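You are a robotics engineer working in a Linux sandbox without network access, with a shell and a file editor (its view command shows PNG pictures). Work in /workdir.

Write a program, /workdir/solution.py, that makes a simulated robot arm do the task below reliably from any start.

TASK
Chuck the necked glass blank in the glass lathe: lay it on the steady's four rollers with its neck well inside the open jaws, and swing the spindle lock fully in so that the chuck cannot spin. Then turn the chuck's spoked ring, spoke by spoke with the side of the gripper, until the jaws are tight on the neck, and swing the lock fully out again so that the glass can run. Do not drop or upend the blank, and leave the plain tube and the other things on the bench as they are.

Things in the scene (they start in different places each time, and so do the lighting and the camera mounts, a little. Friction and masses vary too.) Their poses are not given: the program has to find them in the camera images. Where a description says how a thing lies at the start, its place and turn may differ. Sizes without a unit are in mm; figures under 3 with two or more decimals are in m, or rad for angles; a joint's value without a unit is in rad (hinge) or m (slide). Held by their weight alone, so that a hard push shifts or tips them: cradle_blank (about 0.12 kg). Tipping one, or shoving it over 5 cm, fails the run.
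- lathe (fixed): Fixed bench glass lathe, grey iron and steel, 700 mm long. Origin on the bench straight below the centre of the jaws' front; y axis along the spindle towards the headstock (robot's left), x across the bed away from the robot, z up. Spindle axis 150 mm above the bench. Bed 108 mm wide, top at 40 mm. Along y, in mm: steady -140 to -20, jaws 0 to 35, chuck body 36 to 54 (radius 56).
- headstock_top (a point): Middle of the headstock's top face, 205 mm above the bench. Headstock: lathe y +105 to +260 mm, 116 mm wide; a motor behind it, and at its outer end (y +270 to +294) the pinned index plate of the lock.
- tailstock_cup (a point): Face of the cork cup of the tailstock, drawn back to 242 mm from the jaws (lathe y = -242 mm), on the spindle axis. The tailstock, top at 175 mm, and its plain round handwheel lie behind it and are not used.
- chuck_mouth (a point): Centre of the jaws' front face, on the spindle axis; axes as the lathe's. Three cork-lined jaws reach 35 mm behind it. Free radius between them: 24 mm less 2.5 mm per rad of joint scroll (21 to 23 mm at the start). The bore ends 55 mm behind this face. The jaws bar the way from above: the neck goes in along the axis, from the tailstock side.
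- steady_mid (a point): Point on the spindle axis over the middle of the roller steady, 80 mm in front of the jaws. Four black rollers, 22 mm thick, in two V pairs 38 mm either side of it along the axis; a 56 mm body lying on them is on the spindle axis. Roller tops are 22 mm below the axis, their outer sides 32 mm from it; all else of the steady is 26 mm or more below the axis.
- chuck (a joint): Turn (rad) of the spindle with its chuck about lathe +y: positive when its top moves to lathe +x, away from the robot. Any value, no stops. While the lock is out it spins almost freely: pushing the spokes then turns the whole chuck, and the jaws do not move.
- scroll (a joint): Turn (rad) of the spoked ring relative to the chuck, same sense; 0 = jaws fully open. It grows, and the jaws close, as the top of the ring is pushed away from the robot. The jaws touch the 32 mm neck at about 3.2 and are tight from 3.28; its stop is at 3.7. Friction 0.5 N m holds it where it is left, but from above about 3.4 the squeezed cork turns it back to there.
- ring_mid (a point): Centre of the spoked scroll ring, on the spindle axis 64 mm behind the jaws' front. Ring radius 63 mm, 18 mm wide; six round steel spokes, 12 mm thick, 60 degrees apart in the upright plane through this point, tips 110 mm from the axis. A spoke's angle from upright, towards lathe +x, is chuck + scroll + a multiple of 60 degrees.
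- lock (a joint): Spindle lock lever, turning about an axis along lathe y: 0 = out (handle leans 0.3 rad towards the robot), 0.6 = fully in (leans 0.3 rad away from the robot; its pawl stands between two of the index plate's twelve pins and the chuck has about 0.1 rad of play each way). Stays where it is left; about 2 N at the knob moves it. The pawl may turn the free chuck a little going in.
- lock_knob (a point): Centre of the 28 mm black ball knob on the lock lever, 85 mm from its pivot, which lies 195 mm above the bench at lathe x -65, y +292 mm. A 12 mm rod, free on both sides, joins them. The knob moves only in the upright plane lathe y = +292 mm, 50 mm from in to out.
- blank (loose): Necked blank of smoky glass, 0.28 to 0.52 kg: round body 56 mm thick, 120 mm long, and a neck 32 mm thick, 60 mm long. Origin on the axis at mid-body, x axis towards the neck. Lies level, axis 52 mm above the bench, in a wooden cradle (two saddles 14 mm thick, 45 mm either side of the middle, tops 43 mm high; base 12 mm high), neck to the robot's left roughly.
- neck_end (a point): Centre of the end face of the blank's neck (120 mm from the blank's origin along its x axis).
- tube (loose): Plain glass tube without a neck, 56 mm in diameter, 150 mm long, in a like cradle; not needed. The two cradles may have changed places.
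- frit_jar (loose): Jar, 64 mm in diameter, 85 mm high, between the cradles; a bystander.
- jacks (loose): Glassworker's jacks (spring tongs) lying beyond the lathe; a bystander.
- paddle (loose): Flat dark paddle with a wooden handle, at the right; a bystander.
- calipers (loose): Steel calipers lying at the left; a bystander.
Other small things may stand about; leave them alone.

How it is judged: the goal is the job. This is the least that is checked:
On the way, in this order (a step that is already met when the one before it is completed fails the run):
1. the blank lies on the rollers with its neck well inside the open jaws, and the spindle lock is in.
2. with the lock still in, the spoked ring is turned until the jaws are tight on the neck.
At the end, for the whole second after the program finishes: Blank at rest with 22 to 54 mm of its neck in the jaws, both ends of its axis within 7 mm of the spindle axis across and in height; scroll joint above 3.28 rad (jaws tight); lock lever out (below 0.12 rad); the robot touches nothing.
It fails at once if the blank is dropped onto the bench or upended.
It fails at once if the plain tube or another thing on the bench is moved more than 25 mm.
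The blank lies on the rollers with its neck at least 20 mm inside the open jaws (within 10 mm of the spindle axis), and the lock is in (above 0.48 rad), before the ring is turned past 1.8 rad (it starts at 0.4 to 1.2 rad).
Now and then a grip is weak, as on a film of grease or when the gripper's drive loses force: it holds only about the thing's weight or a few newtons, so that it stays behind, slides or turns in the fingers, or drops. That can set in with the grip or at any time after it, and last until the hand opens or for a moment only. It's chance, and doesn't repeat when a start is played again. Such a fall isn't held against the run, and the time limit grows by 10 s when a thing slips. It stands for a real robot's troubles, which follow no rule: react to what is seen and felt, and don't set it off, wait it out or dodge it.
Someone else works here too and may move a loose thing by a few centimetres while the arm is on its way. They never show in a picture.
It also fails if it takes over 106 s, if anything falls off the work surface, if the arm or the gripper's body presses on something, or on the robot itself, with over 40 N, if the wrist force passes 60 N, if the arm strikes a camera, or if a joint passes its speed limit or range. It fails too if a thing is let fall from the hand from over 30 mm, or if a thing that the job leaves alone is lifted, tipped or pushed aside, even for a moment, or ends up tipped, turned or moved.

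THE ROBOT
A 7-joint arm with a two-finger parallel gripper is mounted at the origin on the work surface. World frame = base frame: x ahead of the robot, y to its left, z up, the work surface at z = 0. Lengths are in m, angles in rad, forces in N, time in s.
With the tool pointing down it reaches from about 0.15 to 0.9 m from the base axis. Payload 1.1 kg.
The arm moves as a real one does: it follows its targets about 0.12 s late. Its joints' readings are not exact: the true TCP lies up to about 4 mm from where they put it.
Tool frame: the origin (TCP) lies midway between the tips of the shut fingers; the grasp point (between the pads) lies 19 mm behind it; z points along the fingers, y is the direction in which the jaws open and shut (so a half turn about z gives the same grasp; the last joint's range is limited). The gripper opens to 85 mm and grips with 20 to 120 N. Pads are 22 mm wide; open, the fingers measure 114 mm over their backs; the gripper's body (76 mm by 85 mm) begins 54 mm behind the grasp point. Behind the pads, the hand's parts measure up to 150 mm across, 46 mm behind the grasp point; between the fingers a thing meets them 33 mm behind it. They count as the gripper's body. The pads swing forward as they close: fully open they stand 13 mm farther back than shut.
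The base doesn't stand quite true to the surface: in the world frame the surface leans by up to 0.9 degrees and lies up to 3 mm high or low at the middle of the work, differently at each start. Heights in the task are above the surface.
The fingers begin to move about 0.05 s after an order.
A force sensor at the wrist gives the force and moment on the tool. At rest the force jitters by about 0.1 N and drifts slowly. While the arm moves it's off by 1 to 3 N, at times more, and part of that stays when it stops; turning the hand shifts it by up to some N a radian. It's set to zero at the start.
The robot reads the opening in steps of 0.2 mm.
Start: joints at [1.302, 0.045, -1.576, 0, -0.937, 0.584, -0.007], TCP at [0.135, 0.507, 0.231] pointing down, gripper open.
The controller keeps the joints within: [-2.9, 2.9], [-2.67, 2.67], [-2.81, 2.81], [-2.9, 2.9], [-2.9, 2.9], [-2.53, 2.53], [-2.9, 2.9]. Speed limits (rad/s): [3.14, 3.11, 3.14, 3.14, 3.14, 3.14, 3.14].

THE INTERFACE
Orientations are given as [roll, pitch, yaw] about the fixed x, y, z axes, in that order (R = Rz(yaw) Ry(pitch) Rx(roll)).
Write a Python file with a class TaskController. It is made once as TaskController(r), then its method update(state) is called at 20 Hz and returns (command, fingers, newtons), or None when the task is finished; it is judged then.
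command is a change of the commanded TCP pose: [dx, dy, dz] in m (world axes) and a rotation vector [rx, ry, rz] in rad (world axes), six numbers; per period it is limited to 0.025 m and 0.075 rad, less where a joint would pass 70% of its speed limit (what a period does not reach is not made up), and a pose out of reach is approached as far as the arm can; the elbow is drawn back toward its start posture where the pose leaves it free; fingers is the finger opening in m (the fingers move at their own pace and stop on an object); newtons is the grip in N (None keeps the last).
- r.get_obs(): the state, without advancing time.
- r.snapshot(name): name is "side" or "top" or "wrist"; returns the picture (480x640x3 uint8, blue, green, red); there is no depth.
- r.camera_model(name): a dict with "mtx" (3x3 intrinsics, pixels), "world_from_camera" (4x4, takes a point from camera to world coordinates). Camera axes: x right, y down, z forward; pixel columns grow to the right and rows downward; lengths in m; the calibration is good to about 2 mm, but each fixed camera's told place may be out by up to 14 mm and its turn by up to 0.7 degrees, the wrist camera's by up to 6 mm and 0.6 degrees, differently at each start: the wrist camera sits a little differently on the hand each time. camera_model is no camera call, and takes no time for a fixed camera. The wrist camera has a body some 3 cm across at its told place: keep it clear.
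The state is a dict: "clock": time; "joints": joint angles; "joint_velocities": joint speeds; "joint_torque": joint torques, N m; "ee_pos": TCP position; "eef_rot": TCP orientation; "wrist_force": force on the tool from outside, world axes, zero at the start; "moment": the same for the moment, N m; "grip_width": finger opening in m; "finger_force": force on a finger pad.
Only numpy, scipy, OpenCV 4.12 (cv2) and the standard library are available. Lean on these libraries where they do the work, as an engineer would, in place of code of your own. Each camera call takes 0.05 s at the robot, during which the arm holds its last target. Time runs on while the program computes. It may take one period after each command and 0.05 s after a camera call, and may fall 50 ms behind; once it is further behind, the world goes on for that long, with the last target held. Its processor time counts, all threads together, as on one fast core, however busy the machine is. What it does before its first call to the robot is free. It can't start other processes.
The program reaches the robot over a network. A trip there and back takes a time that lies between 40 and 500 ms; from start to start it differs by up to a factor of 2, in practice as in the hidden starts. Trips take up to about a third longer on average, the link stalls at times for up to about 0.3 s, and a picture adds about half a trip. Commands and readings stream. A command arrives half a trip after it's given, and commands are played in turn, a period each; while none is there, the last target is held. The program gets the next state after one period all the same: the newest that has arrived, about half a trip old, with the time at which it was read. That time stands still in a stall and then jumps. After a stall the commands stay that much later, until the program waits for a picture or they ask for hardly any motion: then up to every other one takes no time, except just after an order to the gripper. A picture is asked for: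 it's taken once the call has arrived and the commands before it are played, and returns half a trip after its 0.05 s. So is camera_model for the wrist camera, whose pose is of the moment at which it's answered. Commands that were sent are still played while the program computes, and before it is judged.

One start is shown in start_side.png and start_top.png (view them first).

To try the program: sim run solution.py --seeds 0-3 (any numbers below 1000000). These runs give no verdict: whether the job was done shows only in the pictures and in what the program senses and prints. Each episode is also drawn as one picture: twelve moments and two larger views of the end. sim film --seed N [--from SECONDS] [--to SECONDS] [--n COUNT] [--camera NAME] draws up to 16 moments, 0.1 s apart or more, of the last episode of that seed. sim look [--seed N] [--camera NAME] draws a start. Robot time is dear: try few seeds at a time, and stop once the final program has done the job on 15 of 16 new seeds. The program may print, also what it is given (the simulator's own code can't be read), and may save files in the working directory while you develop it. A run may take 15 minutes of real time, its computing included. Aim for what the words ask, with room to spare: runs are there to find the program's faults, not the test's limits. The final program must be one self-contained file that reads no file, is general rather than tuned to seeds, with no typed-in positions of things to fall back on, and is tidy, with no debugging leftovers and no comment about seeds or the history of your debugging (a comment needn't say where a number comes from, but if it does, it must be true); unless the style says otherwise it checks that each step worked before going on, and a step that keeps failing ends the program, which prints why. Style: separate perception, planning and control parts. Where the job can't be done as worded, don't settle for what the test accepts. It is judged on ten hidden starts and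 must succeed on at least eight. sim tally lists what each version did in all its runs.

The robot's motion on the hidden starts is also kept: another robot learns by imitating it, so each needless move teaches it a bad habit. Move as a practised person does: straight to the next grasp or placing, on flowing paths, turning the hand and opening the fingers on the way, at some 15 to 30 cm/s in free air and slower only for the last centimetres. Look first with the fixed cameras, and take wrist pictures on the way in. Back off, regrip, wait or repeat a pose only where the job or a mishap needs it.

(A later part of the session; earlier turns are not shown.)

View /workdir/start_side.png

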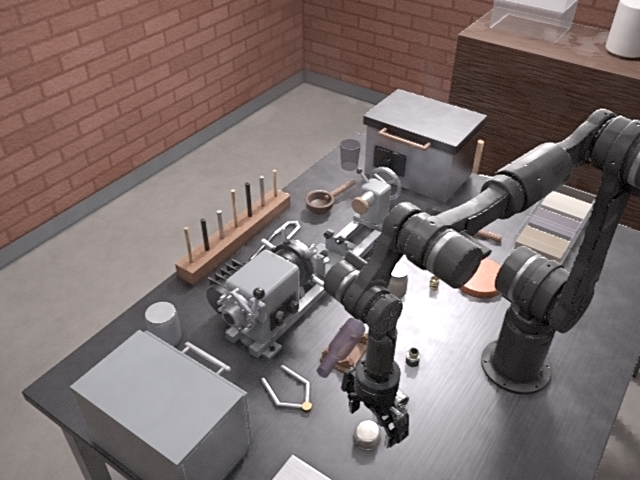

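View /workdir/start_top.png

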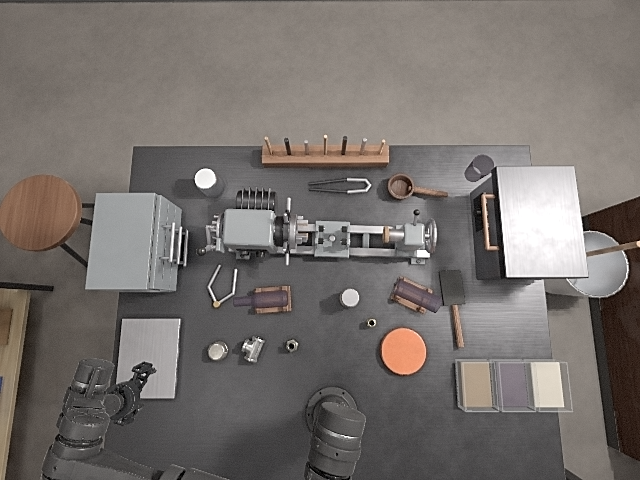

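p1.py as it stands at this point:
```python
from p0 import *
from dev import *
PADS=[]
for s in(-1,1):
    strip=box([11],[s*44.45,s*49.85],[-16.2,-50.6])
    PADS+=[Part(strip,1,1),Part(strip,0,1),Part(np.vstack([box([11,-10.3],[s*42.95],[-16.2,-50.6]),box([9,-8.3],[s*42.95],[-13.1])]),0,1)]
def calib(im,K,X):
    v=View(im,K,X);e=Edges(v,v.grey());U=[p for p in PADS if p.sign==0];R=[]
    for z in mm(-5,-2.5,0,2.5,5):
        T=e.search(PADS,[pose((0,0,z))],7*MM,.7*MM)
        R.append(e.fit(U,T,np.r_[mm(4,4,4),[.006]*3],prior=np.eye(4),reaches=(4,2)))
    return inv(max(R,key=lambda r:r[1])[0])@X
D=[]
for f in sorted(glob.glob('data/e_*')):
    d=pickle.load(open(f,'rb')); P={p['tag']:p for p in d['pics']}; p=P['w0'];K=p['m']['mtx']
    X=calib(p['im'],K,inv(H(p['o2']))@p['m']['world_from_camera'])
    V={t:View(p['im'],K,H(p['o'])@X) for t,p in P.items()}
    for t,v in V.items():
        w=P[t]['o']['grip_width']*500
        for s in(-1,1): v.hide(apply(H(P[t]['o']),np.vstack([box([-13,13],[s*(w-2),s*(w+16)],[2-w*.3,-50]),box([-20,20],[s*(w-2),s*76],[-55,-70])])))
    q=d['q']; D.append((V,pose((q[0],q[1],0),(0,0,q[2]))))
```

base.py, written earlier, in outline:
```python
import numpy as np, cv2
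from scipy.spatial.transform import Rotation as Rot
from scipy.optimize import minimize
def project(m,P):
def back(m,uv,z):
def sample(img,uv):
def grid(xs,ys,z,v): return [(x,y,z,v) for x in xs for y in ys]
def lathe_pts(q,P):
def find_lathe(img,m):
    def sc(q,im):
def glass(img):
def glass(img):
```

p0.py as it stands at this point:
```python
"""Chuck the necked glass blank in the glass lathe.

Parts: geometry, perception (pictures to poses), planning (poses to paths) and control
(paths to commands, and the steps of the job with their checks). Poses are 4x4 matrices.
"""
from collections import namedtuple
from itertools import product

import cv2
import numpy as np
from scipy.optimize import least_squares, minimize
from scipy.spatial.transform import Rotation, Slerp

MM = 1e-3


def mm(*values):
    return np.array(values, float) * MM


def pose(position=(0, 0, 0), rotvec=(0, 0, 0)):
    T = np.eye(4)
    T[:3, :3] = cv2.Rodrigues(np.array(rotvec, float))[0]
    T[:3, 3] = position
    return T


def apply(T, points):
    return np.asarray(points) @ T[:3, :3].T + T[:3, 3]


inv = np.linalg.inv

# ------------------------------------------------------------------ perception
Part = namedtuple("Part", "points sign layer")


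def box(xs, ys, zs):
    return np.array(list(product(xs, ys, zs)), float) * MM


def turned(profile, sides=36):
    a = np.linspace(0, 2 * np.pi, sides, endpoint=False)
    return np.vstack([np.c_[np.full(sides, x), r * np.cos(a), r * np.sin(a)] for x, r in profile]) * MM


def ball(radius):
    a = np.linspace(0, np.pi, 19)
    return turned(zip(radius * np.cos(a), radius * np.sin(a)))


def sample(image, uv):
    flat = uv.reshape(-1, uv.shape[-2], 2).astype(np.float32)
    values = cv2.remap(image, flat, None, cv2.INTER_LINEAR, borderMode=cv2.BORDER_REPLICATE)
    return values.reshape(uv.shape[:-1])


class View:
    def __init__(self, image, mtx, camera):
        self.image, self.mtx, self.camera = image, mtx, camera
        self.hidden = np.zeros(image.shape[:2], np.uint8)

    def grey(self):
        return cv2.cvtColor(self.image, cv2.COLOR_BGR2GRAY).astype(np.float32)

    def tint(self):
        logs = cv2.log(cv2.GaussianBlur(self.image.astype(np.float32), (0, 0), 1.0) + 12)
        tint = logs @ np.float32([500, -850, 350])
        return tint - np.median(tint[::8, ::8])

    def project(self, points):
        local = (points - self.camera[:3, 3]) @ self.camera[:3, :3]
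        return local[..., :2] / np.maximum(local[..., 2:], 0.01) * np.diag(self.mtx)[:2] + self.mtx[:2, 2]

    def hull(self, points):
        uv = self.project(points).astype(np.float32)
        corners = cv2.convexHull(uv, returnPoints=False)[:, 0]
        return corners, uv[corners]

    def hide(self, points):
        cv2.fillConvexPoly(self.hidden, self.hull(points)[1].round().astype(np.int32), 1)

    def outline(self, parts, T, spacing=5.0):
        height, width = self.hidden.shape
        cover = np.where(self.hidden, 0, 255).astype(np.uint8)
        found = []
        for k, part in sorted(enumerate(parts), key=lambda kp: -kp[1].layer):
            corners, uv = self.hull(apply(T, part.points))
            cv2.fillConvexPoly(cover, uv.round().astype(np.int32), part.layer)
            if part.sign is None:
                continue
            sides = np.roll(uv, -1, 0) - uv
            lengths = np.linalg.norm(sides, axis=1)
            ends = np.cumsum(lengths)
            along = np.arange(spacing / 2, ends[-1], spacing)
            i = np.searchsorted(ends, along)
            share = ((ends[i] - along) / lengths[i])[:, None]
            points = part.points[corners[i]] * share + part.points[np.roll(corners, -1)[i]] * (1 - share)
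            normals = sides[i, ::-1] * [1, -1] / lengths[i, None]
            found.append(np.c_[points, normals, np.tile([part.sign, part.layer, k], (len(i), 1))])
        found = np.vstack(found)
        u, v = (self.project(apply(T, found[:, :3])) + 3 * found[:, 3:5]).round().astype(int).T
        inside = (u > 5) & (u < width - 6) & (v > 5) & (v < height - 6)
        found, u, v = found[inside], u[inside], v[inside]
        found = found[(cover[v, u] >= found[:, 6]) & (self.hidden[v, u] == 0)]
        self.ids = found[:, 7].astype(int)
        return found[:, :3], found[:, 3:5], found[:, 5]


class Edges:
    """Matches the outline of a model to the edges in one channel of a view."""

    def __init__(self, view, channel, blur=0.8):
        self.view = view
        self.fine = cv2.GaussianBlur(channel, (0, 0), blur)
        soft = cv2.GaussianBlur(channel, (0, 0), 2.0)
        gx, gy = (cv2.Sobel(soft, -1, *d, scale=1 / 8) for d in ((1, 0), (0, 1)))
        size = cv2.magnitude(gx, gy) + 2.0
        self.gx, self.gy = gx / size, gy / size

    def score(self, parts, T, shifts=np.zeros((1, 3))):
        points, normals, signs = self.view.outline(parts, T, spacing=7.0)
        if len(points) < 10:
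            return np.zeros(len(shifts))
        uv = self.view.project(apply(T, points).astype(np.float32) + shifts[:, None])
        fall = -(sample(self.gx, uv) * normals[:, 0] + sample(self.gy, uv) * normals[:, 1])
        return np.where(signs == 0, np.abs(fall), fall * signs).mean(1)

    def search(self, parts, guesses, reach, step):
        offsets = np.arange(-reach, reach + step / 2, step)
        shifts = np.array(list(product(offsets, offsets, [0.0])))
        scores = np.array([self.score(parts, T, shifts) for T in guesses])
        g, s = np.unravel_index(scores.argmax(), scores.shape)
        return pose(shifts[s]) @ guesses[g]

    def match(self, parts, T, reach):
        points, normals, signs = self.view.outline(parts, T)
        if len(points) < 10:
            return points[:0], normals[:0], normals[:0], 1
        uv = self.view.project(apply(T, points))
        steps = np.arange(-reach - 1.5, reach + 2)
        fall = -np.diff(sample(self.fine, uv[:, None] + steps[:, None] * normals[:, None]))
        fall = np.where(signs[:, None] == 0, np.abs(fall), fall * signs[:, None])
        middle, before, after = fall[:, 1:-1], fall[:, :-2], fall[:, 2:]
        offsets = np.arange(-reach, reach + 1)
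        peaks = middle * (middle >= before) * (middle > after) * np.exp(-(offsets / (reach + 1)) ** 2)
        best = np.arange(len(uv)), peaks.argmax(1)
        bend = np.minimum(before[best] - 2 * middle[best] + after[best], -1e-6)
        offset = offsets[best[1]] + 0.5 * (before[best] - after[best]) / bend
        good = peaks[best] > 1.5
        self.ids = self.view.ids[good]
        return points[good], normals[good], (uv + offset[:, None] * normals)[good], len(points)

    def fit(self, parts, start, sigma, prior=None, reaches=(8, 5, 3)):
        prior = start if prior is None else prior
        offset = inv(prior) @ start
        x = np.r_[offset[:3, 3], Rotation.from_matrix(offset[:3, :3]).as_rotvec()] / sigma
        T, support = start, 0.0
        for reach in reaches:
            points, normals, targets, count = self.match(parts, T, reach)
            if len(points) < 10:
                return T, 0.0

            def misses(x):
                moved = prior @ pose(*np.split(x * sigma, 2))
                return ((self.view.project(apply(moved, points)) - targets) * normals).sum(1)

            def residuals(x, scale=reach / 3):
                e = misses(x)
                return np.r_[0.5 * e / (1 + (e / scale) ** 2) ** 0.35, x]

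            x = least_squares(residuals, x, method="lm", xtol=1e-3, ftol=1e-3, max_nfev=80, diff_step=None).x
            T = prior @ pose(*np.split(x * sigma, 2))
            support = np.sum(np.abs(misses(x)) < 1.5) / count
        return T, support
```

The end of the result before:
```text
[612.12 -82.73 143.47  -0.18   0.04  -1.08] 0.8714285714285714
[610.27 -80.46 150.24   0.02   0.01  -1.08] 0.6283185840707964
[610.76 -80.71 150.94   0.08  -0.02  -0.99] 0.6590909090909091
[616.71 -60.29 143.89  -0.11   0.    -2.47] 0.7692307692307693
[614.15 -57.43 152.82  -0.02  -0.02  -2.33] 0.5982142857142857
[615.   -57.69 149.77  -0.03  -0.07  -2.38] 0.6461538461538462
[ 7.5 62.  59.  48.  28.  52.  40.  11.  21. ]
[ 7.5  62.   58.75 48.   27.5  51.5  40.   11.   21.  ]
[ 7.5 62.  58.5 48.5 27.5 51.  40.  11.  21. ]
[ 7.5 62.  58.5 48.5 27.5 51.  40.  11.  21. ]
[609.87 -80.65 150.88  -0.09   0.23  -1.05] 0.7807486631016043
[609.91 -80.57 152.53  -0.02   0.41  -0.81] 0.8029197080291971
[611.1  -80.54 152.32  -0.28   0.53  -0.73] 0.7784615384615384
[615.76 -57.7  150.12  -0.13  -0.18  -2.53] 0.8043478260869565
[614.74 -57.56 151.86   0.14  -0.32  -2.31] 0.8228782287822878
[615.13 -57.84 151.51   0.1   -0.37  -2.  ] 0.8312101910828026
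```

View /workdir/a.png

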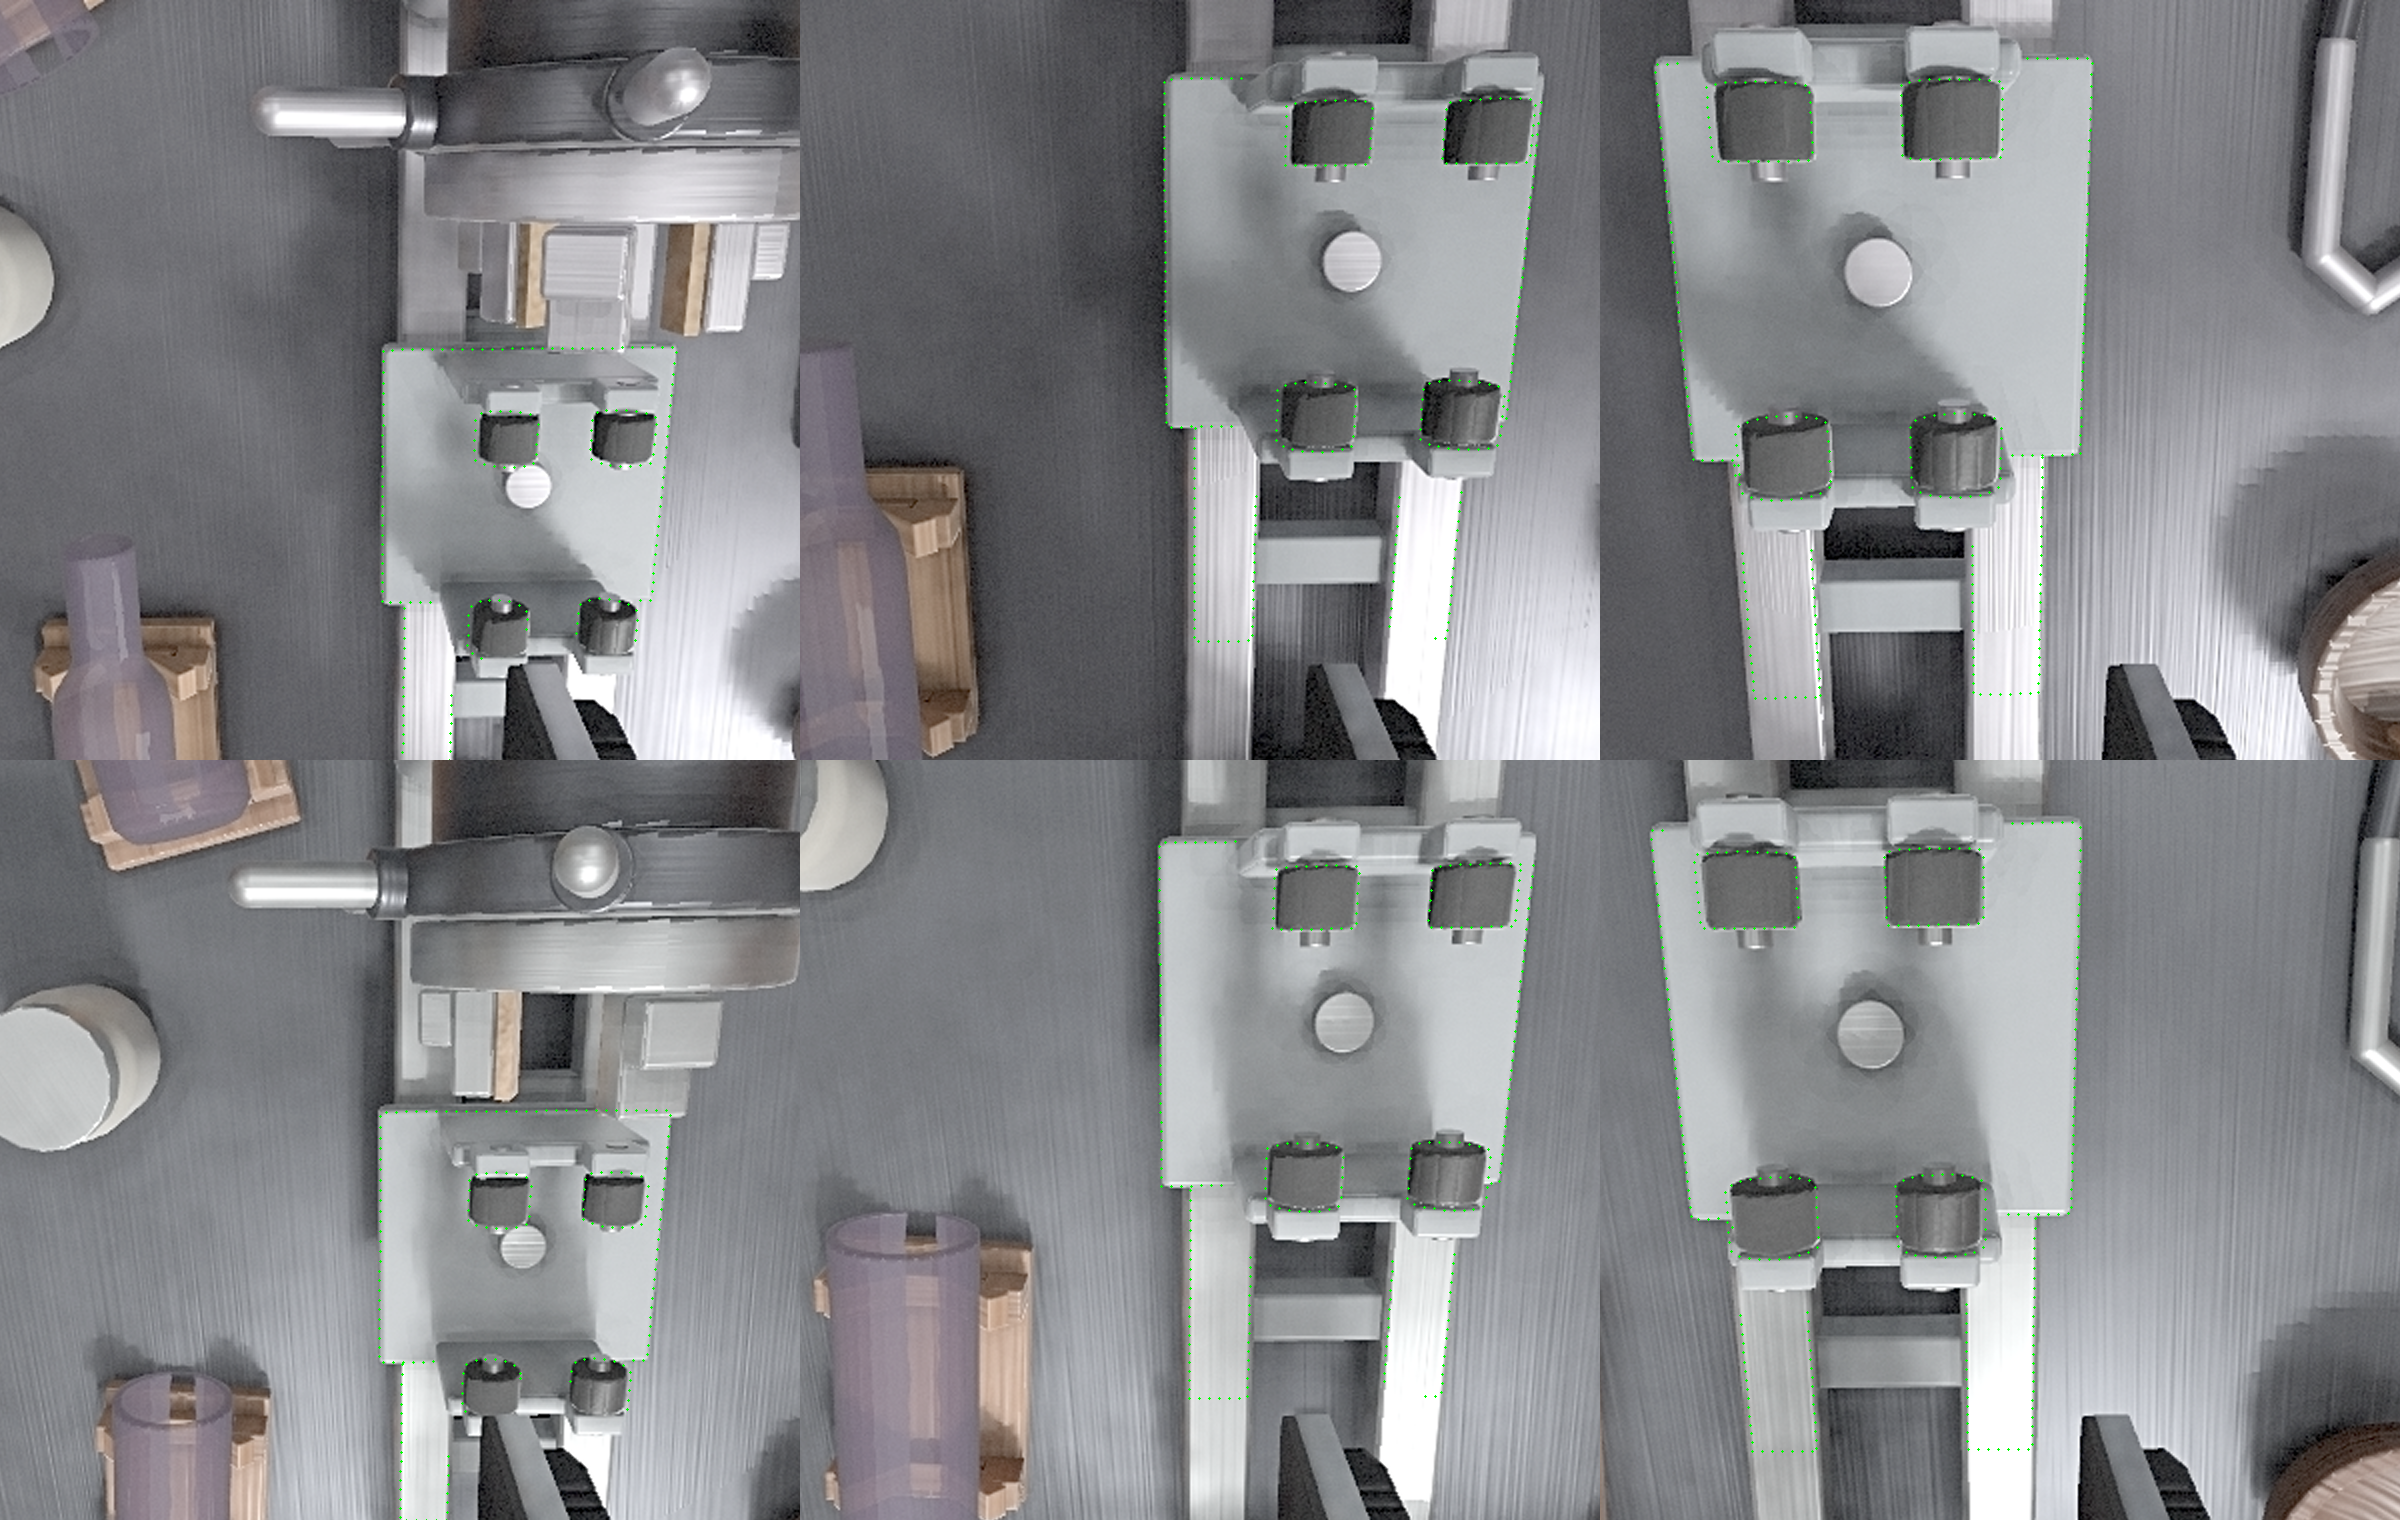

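```bash
cd /workdir; cat > t6.py <<'E'
from p1 import *
import base
def blank(c=3,s0=46,s1=53,r1=24.5,s2=64,R=28,r=16):
    return [Part(turned([(-60,R-c),(-60+c,R),(s0,R),(s1,r1),(s2,r)]),1,1),Part(turned([(s2,r),(119,r),(120,r-1)]),1,2),Part(turned([(s2,r-.3),(119,r-.3)]),None,0)]
d=np.array([3,46,53,24.5,64,28,16.])
E=[]
for (V,L),f in zip(D,sorted(glob.glob('data/e_*'))):
    p=pickle.load(open(f,'rb'))['pics'][0]; _,B,yaw=base.find_blank(p['im'],p['m'])
    for t in('b0','b1','b2'): E.append((Edges(V[t],V[t].tint(),1.2),pose(B,(0,0,yaw))))
def fit(e,L,P):
    T=e.search(P,[L@pose(rotvec=(0,0,a)) for a in(-.12,0,.12)],45*MM,3*MM); return e.fit(P,T,np.r_[mm(15,15,6),.001,.01,.1],reaches=(12,6,3))
def sc(d,Ts):
    P=blank(*d);t=0
    for (e,_),T in zip(E,Ts):
        p,n,s=e.view.outline(P,T,2.); uv=e.view.project(apply(T,p)); f=sample(e.fine,uv-n)-sample(e.fine,uv+n); t+=np.mean(f/(abs(f)+40))
    return t/len(E)
for it in range(5):
    t=time.time();R=[fit(e,L,blank(*d)) for e,L in E]; Ts=[r[0] for r in R];t=time.time()-t
    for k in range(5):
        c=d[k]+np.arange(-2,2.1,.25); d[k]=c[np.argmax([sc(np.r_[d[:k],x,d[k+1:]],Ts) for x in c])]
    print(d,sc(d,Ts),t/6)
for (e,L),r in zip(E,R): print(v6(r[0]),v6(L),r[1])
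ims=[draw(e.view,blank(*d),T)[:900,380:780] for (e,L),T in zip(E,Ts)]
ims+=[cv2.cvtColor(cv2.resize(np.clip(e.fine*1.5+70,0,255).astype(np.uint8),None,fx=2,fy=2),8)[:900,380:780] for e,L in E]
tile(ims,6,'a.png')
ims=[]
for V,L in D:
    for t in('lock1','lock2','head'):
        v=V[t];e=Edges(v,v.grey());P=[Part(ball(14),0,1)];K0=L@pose(mm(-90.1,292,276.2))
        T=e.search(P,[K0],35*MM,1*MM);T,s=e.fit(P,T,np.r_[mm(20,20,6),[1e-3]*3],prior=K0,reaches=(5,3,2));print(t,v6(T),v6(K0),s)
        c=(v.project(T[:3,3])*2).astype(int);ims.append(np.pad(draw(v,P,T),((200,200),(200,200),(0,0)))[c[1]+50:c[1]+350,c[0]+50:c[0]+350])
tile(ims,6,'b.png')
E
python3 t6.py
```

View /workdir/a.png

View /workdir/b.png

```text
[ 4.75 44.   51.   24.   63.   28.   16.  ] 0.26617095 0.03156753381093343
[ 4.75 42.   49.5  24.   62.25 28.   16.  ] 0.27286112 0.032323757807413735
[ 5.   40.25 49.   24.   62.25 28.   16.  ] 0.27521643 0.0316777229309082
[ 5.   38.5  49.25 24.   62.   28.   16.  ] 0.27865362 0.03335181872049967
[ 5.  38.  49.5 24.  62.  28.  16. ] 0.27880287 0.03058791160583496
[ 416.89 -223.95   49.02   -0.12    0.12   88.75] [ 420. -234.   52.    0.    0.   90.] 0.9375
[ 416.66 -223.36   49.83   -0.22    0.22   88.72] [ 420. -234.   52.    0.    0.   90.] 0.8590604026845637
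[ 416.29 -222.66   50.56   -0.26    0.26   88.7 ] [ 420. -234.   52.    0.    0.   90.] 0.8285714285714286
[479.   178.    52.    -0.     0.   104.38] [476.  178.   52.    0.    0.   97.5] 0.2846715328467153
[479.   178.    52.    -0.     0.   104.38] [476.  178.   52.    0.    0.   97.5] 0.2077922077922078
[476.   178.    52.    -0.     0.   104.38] [476.  178.   52.    0.    0.   97.5] 0.21978021978021978
lock1 [531.68 292.07 275.72  -0.     0.    -1.4 ] [530.99 289.98 276.2    0.     0.    -1.4 ] 1.0
lock2 [531.81 290.71 273.46   0.    -0.    -1.4 ] [530.99 289.98 276.2    0.     0.    -1.4 ] 1.0
head [530.1  292.02 272.54  -0.     0.    -1.4 ] [530.99 289.98 276.2    0.     0.    -1.4 ] 0.9285714285714286
lock1 [542.79 314.67 275.53   0.    -0.    -2.8 ] [545.1  315.98 276.2    0.     0.    -2.8 ] 0.918918918918919
lock2 [542.11 314.48 276.61  -0.    -0.    -2.8 ] [545.1  315.98 276.2    0.     0.    -2.8 ] 1.0
head [540.59 315.28 274.13   0.     0.    -2.8 ] [545.1  315.98 276.2    0.     0.    -2.8 ] 0.9285714285714286
```

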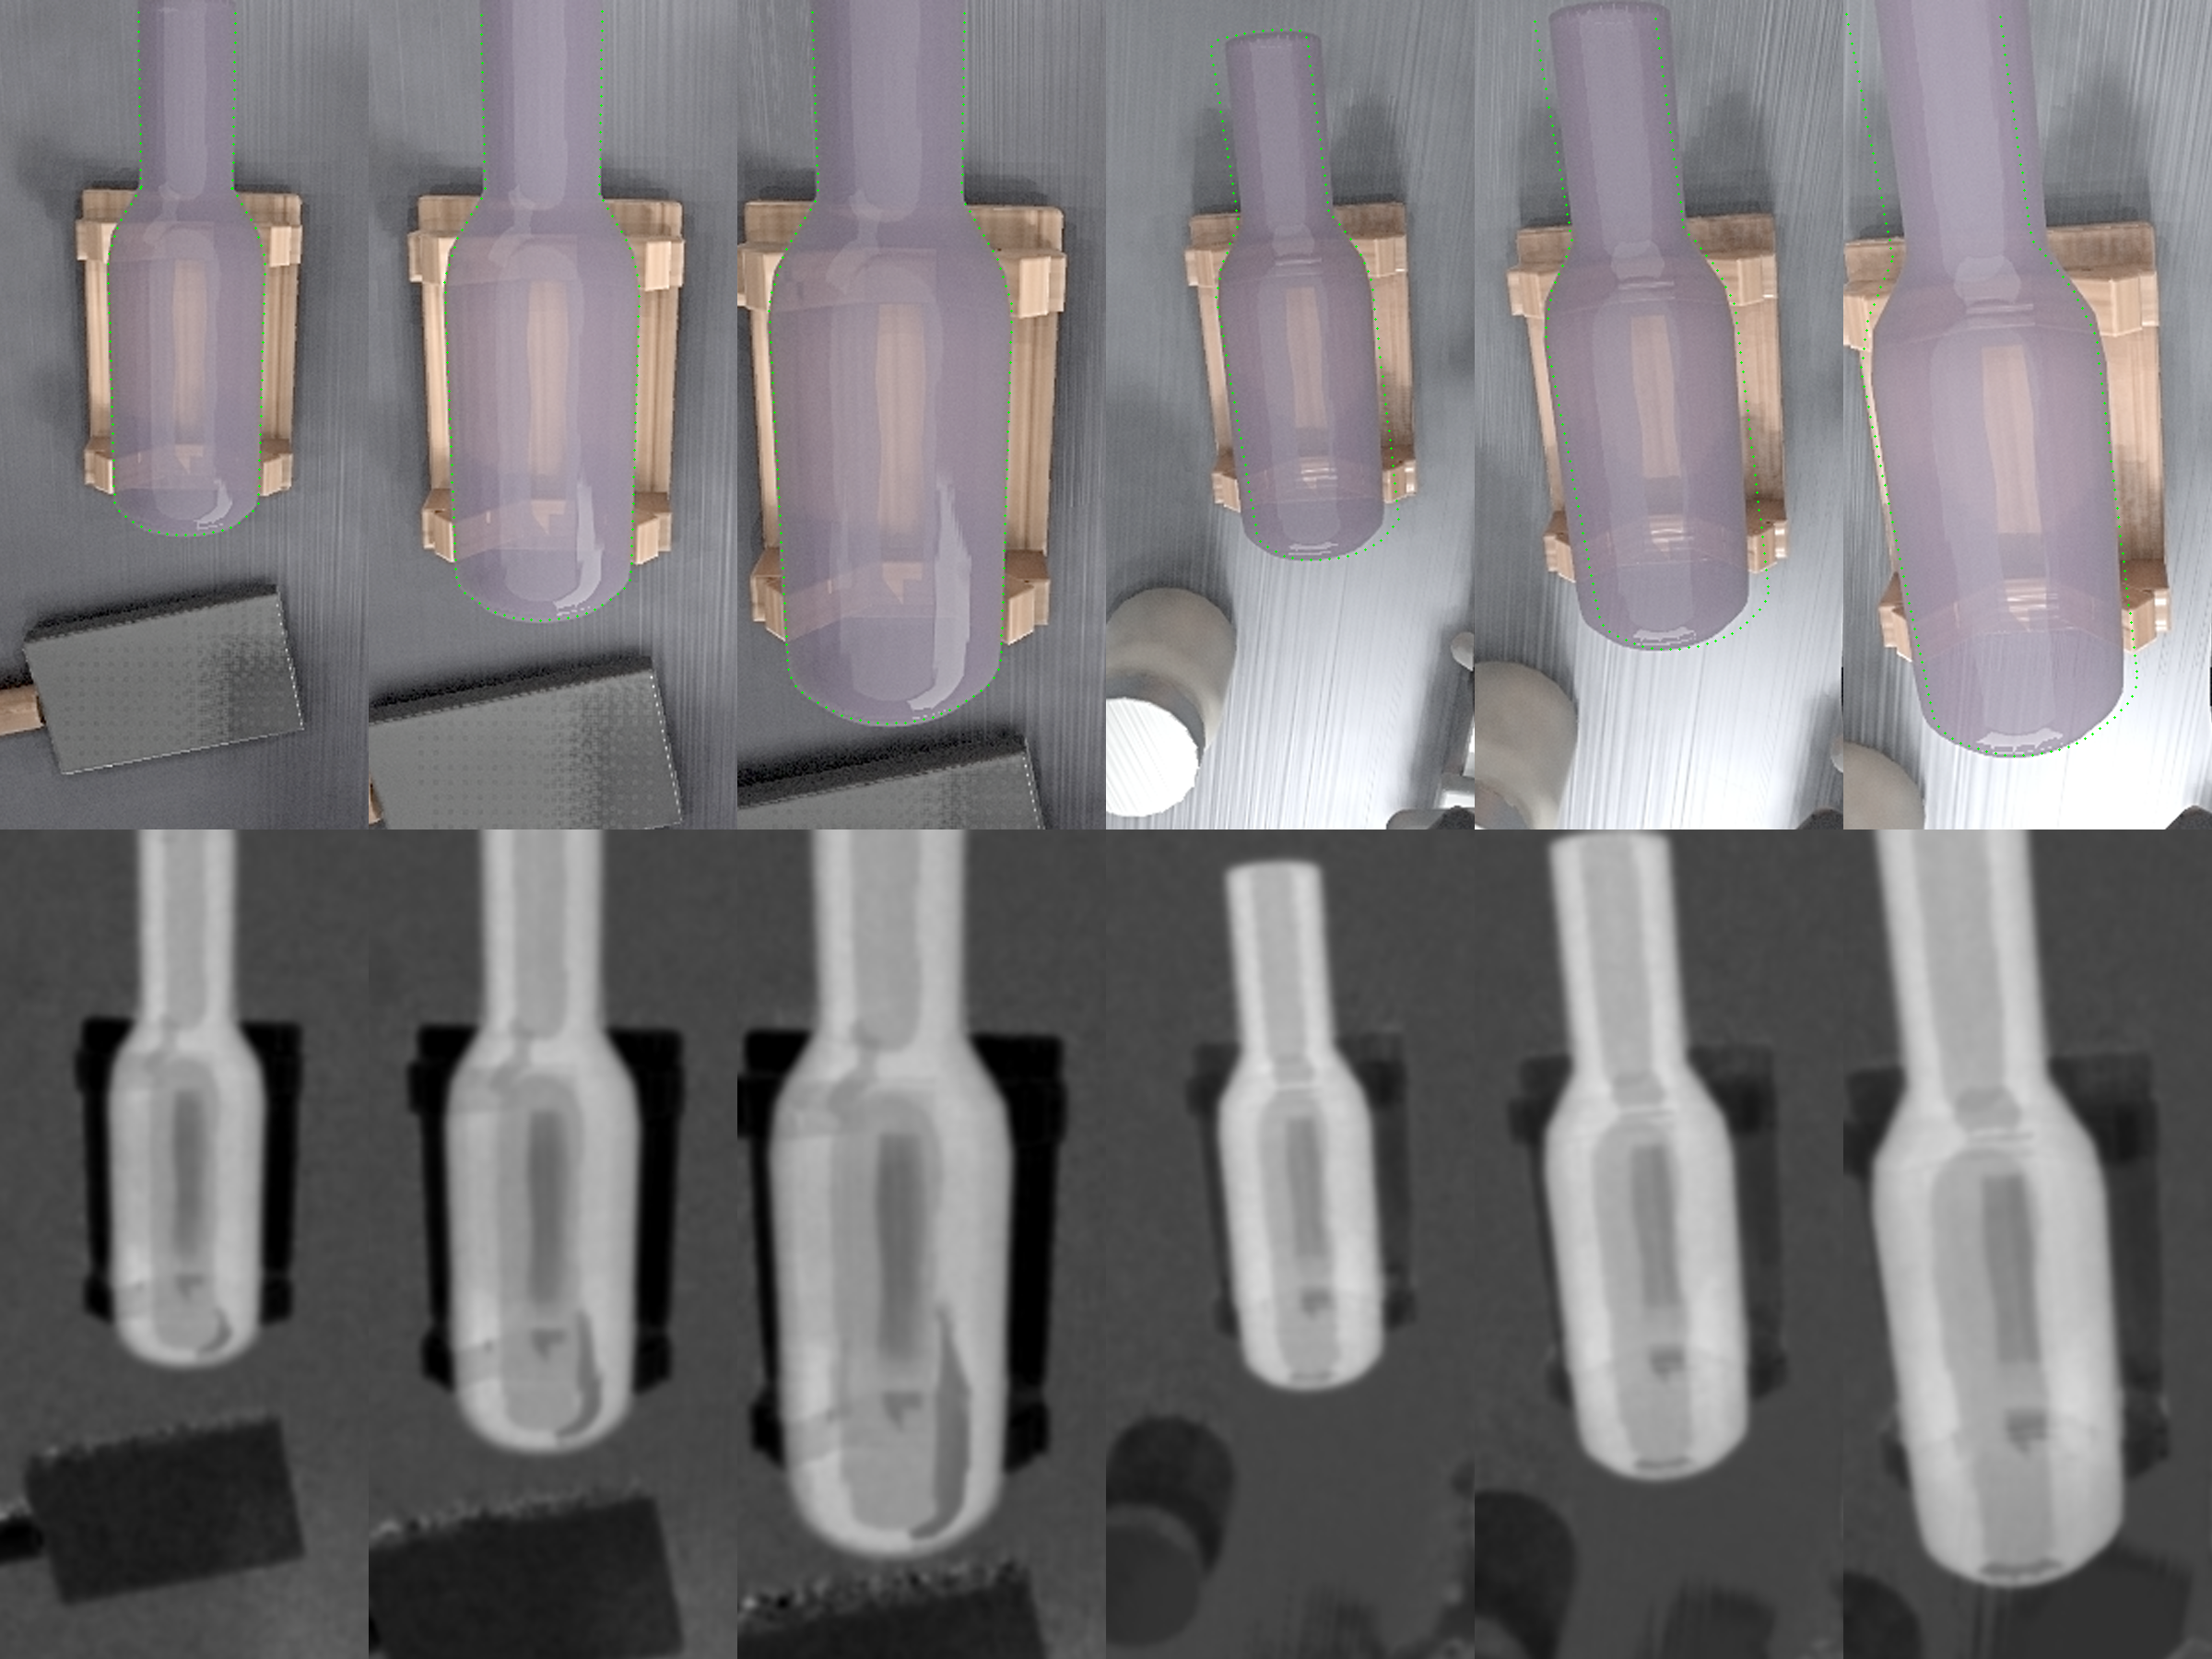

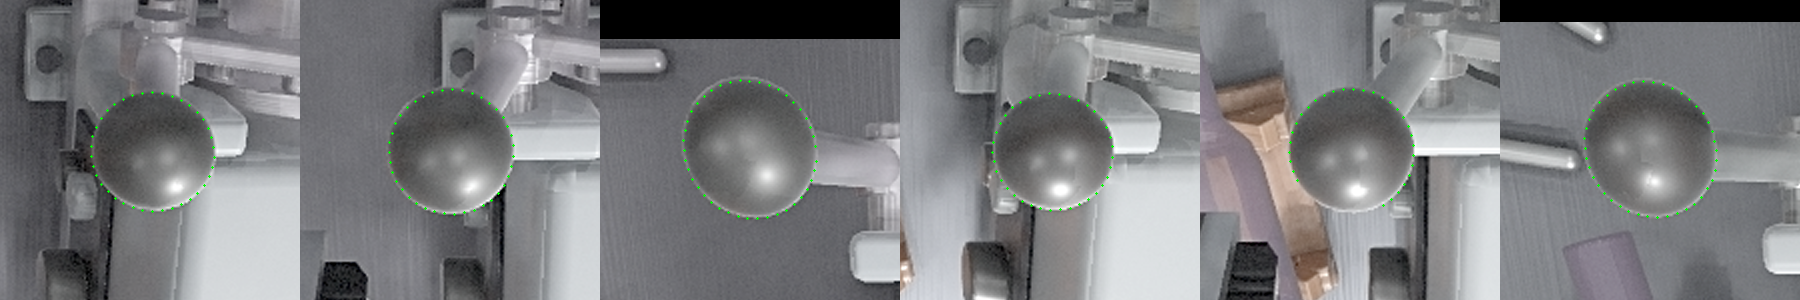

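```bash
cd /workdir; python3 - <<'E'
s=open('p0.py').read()
s=s.replace('''x = least_squares(residuals, x, method="lm", xtol=1e-3, ftol=1e-3, max_nfev=80, diff_step=None).x''','''x = x + least_squares(lambda dx: residuals(x + dx), np.zeros(6), method="lm", ftol=1e-3, max_nfev=80).x''')
open('p0.py','w').write(s)
E
python3 t6.py | head -11; cat > t7.py <<'E'
from p1 import *
SP=turned([(76,6),(104,6),(106.3,5.5),(108.2,4.2),(109.5,2.3),(110,0)],16)
def spokes(a):
    return [Part(apply(pose(rotvec=(0,t-np.pi/2,0)),SP),0,1) for t in (a+np.pi/6)%(np.pi/3)-np.pi/6+np.pi/3*np.array([-1,0,1])]
ims=[]
for (V,L),S in zip(D,[(610.5,-80.6,151,-.85),(615,-57.7,151,-2.3)]):
    R=pose(mm(*S[:3]),(0,0,np.radians(S[3])))@pose(mm(0,144,0))
    for t in('ring','st0'):
        v=V[t];e=Edges(v,v.grey());A=np.radians(np.arange(-30,30,2.));t0=time.time()
        sh=np.array(list(product(mm(-2,0,2),mm(-3,-1.5,0,1.5,3),[0.])))
        s=np.array([e.score(spokes(a),R,sh).max() for a in A]);print(t,np.degrees(A[s.argmax()]),s,time.time()-t0)
        ims.append(draw(v,spokes(A[s.argmax()]),R)[:700,300:])
tile(ims,2,'a.png')
E
python3 t7.py
```

View /workdir/a.png

```text
[ 3.75 44.   51.   22.5  63.   28.   16.  ] 0.35949978 0.030825177828470867
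[ 4.25 42.75 52.25 22.5  63.   28.   16.  ] 0.3683637 0.030971447626749676
[ 4.75 40.75 52.25 22.5  62.75 28.   16.  ] 0.37003052 0.031949122746785484
[ 4.75 40.   52.25 22.5  62.   28.   16.  ] 0.37048557 0.03300782044728597
[ 5.   39.   52.25 22.5  62.   28.   16.  ] 0.37077367 0.03128667672475179
[ 416.84 -223.99   48.48   -0.1     0.1    88.74] [ 420. -234.   52.    0.    0.   90.] 0.9133858267716536
[ 416.63 -223.45   49.37   -0.19    0.19   88.72] [ 420. -234.   52.    0.    0.   90.] 0.8523489932885906
[ 416.26 -222.85   50.21   -0.21    0.21   88.7 ] [ 420. -234.   52.    0.    0.   90.] 0.7988505747126436
[476.67 176.99  48.6   -0.07   0.05 101.07] [476.  178.   52.    0.    0.   97.5] 0.9264705882352942
[475.99 176.4   49.26  -0.04   0.03 101.07] [476.  178.   52.    0.    0.   97.5] 0.9411764705882353
[475.8  176.8   50.07  -0.05   0.04 101.09] [476.  178.   52.    0.    0.   97.5] 0.9166666666666666
ring -8.0 [0.35 0.36 0.38 0.39 0.39 0.4  0.41 0.48 0.49 0.5  0.53 0.56 0.49 0.44 0.46 0.48 0.47 0.46 0.47 0.45 0.46 0.46 0.4  0.42 0.42 0.4  0.36 0.36 0.37 0.32] 0.02142953872680664
st0 -10.0 [0.44 0.47 0.5  0.51 0.49 0.53 0.5  0.55 0.53 0.58 0.64 0.6  0.57 0.59 0.59 0.56 0.55 0.52 0.51 0.53 0.49 0.46 0.47 0.44 0.45 0.45 0.44 0.44 0.45 0.47] 0.02190256118774414
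ring -16.0 [0.35 0.39 0.41 0.45 0.47 0.43 0.52 0.53 0.48 0.46 0.46 0.44 0.41 0.41 0.41 0.4  0.4  0.41 0.38 0.38 0.37 0.36 0.34 0.31 0.29 0.3  0.28 0.27 0.29 0.29] 0.020211458206176758
st0 -18.0 [0.54 0.57 0.59 0.6  0.55 0.58 0.64 0.63 0.56 0.51 0.52 0.53 0.53 0.52 0.52 0.44 0.43 0.44 0.47 0.48 0.43 0.42 0.43 0.44 0.42 0.44 0.47 0.5  0.47 0.44] 0.020341157913208008
```

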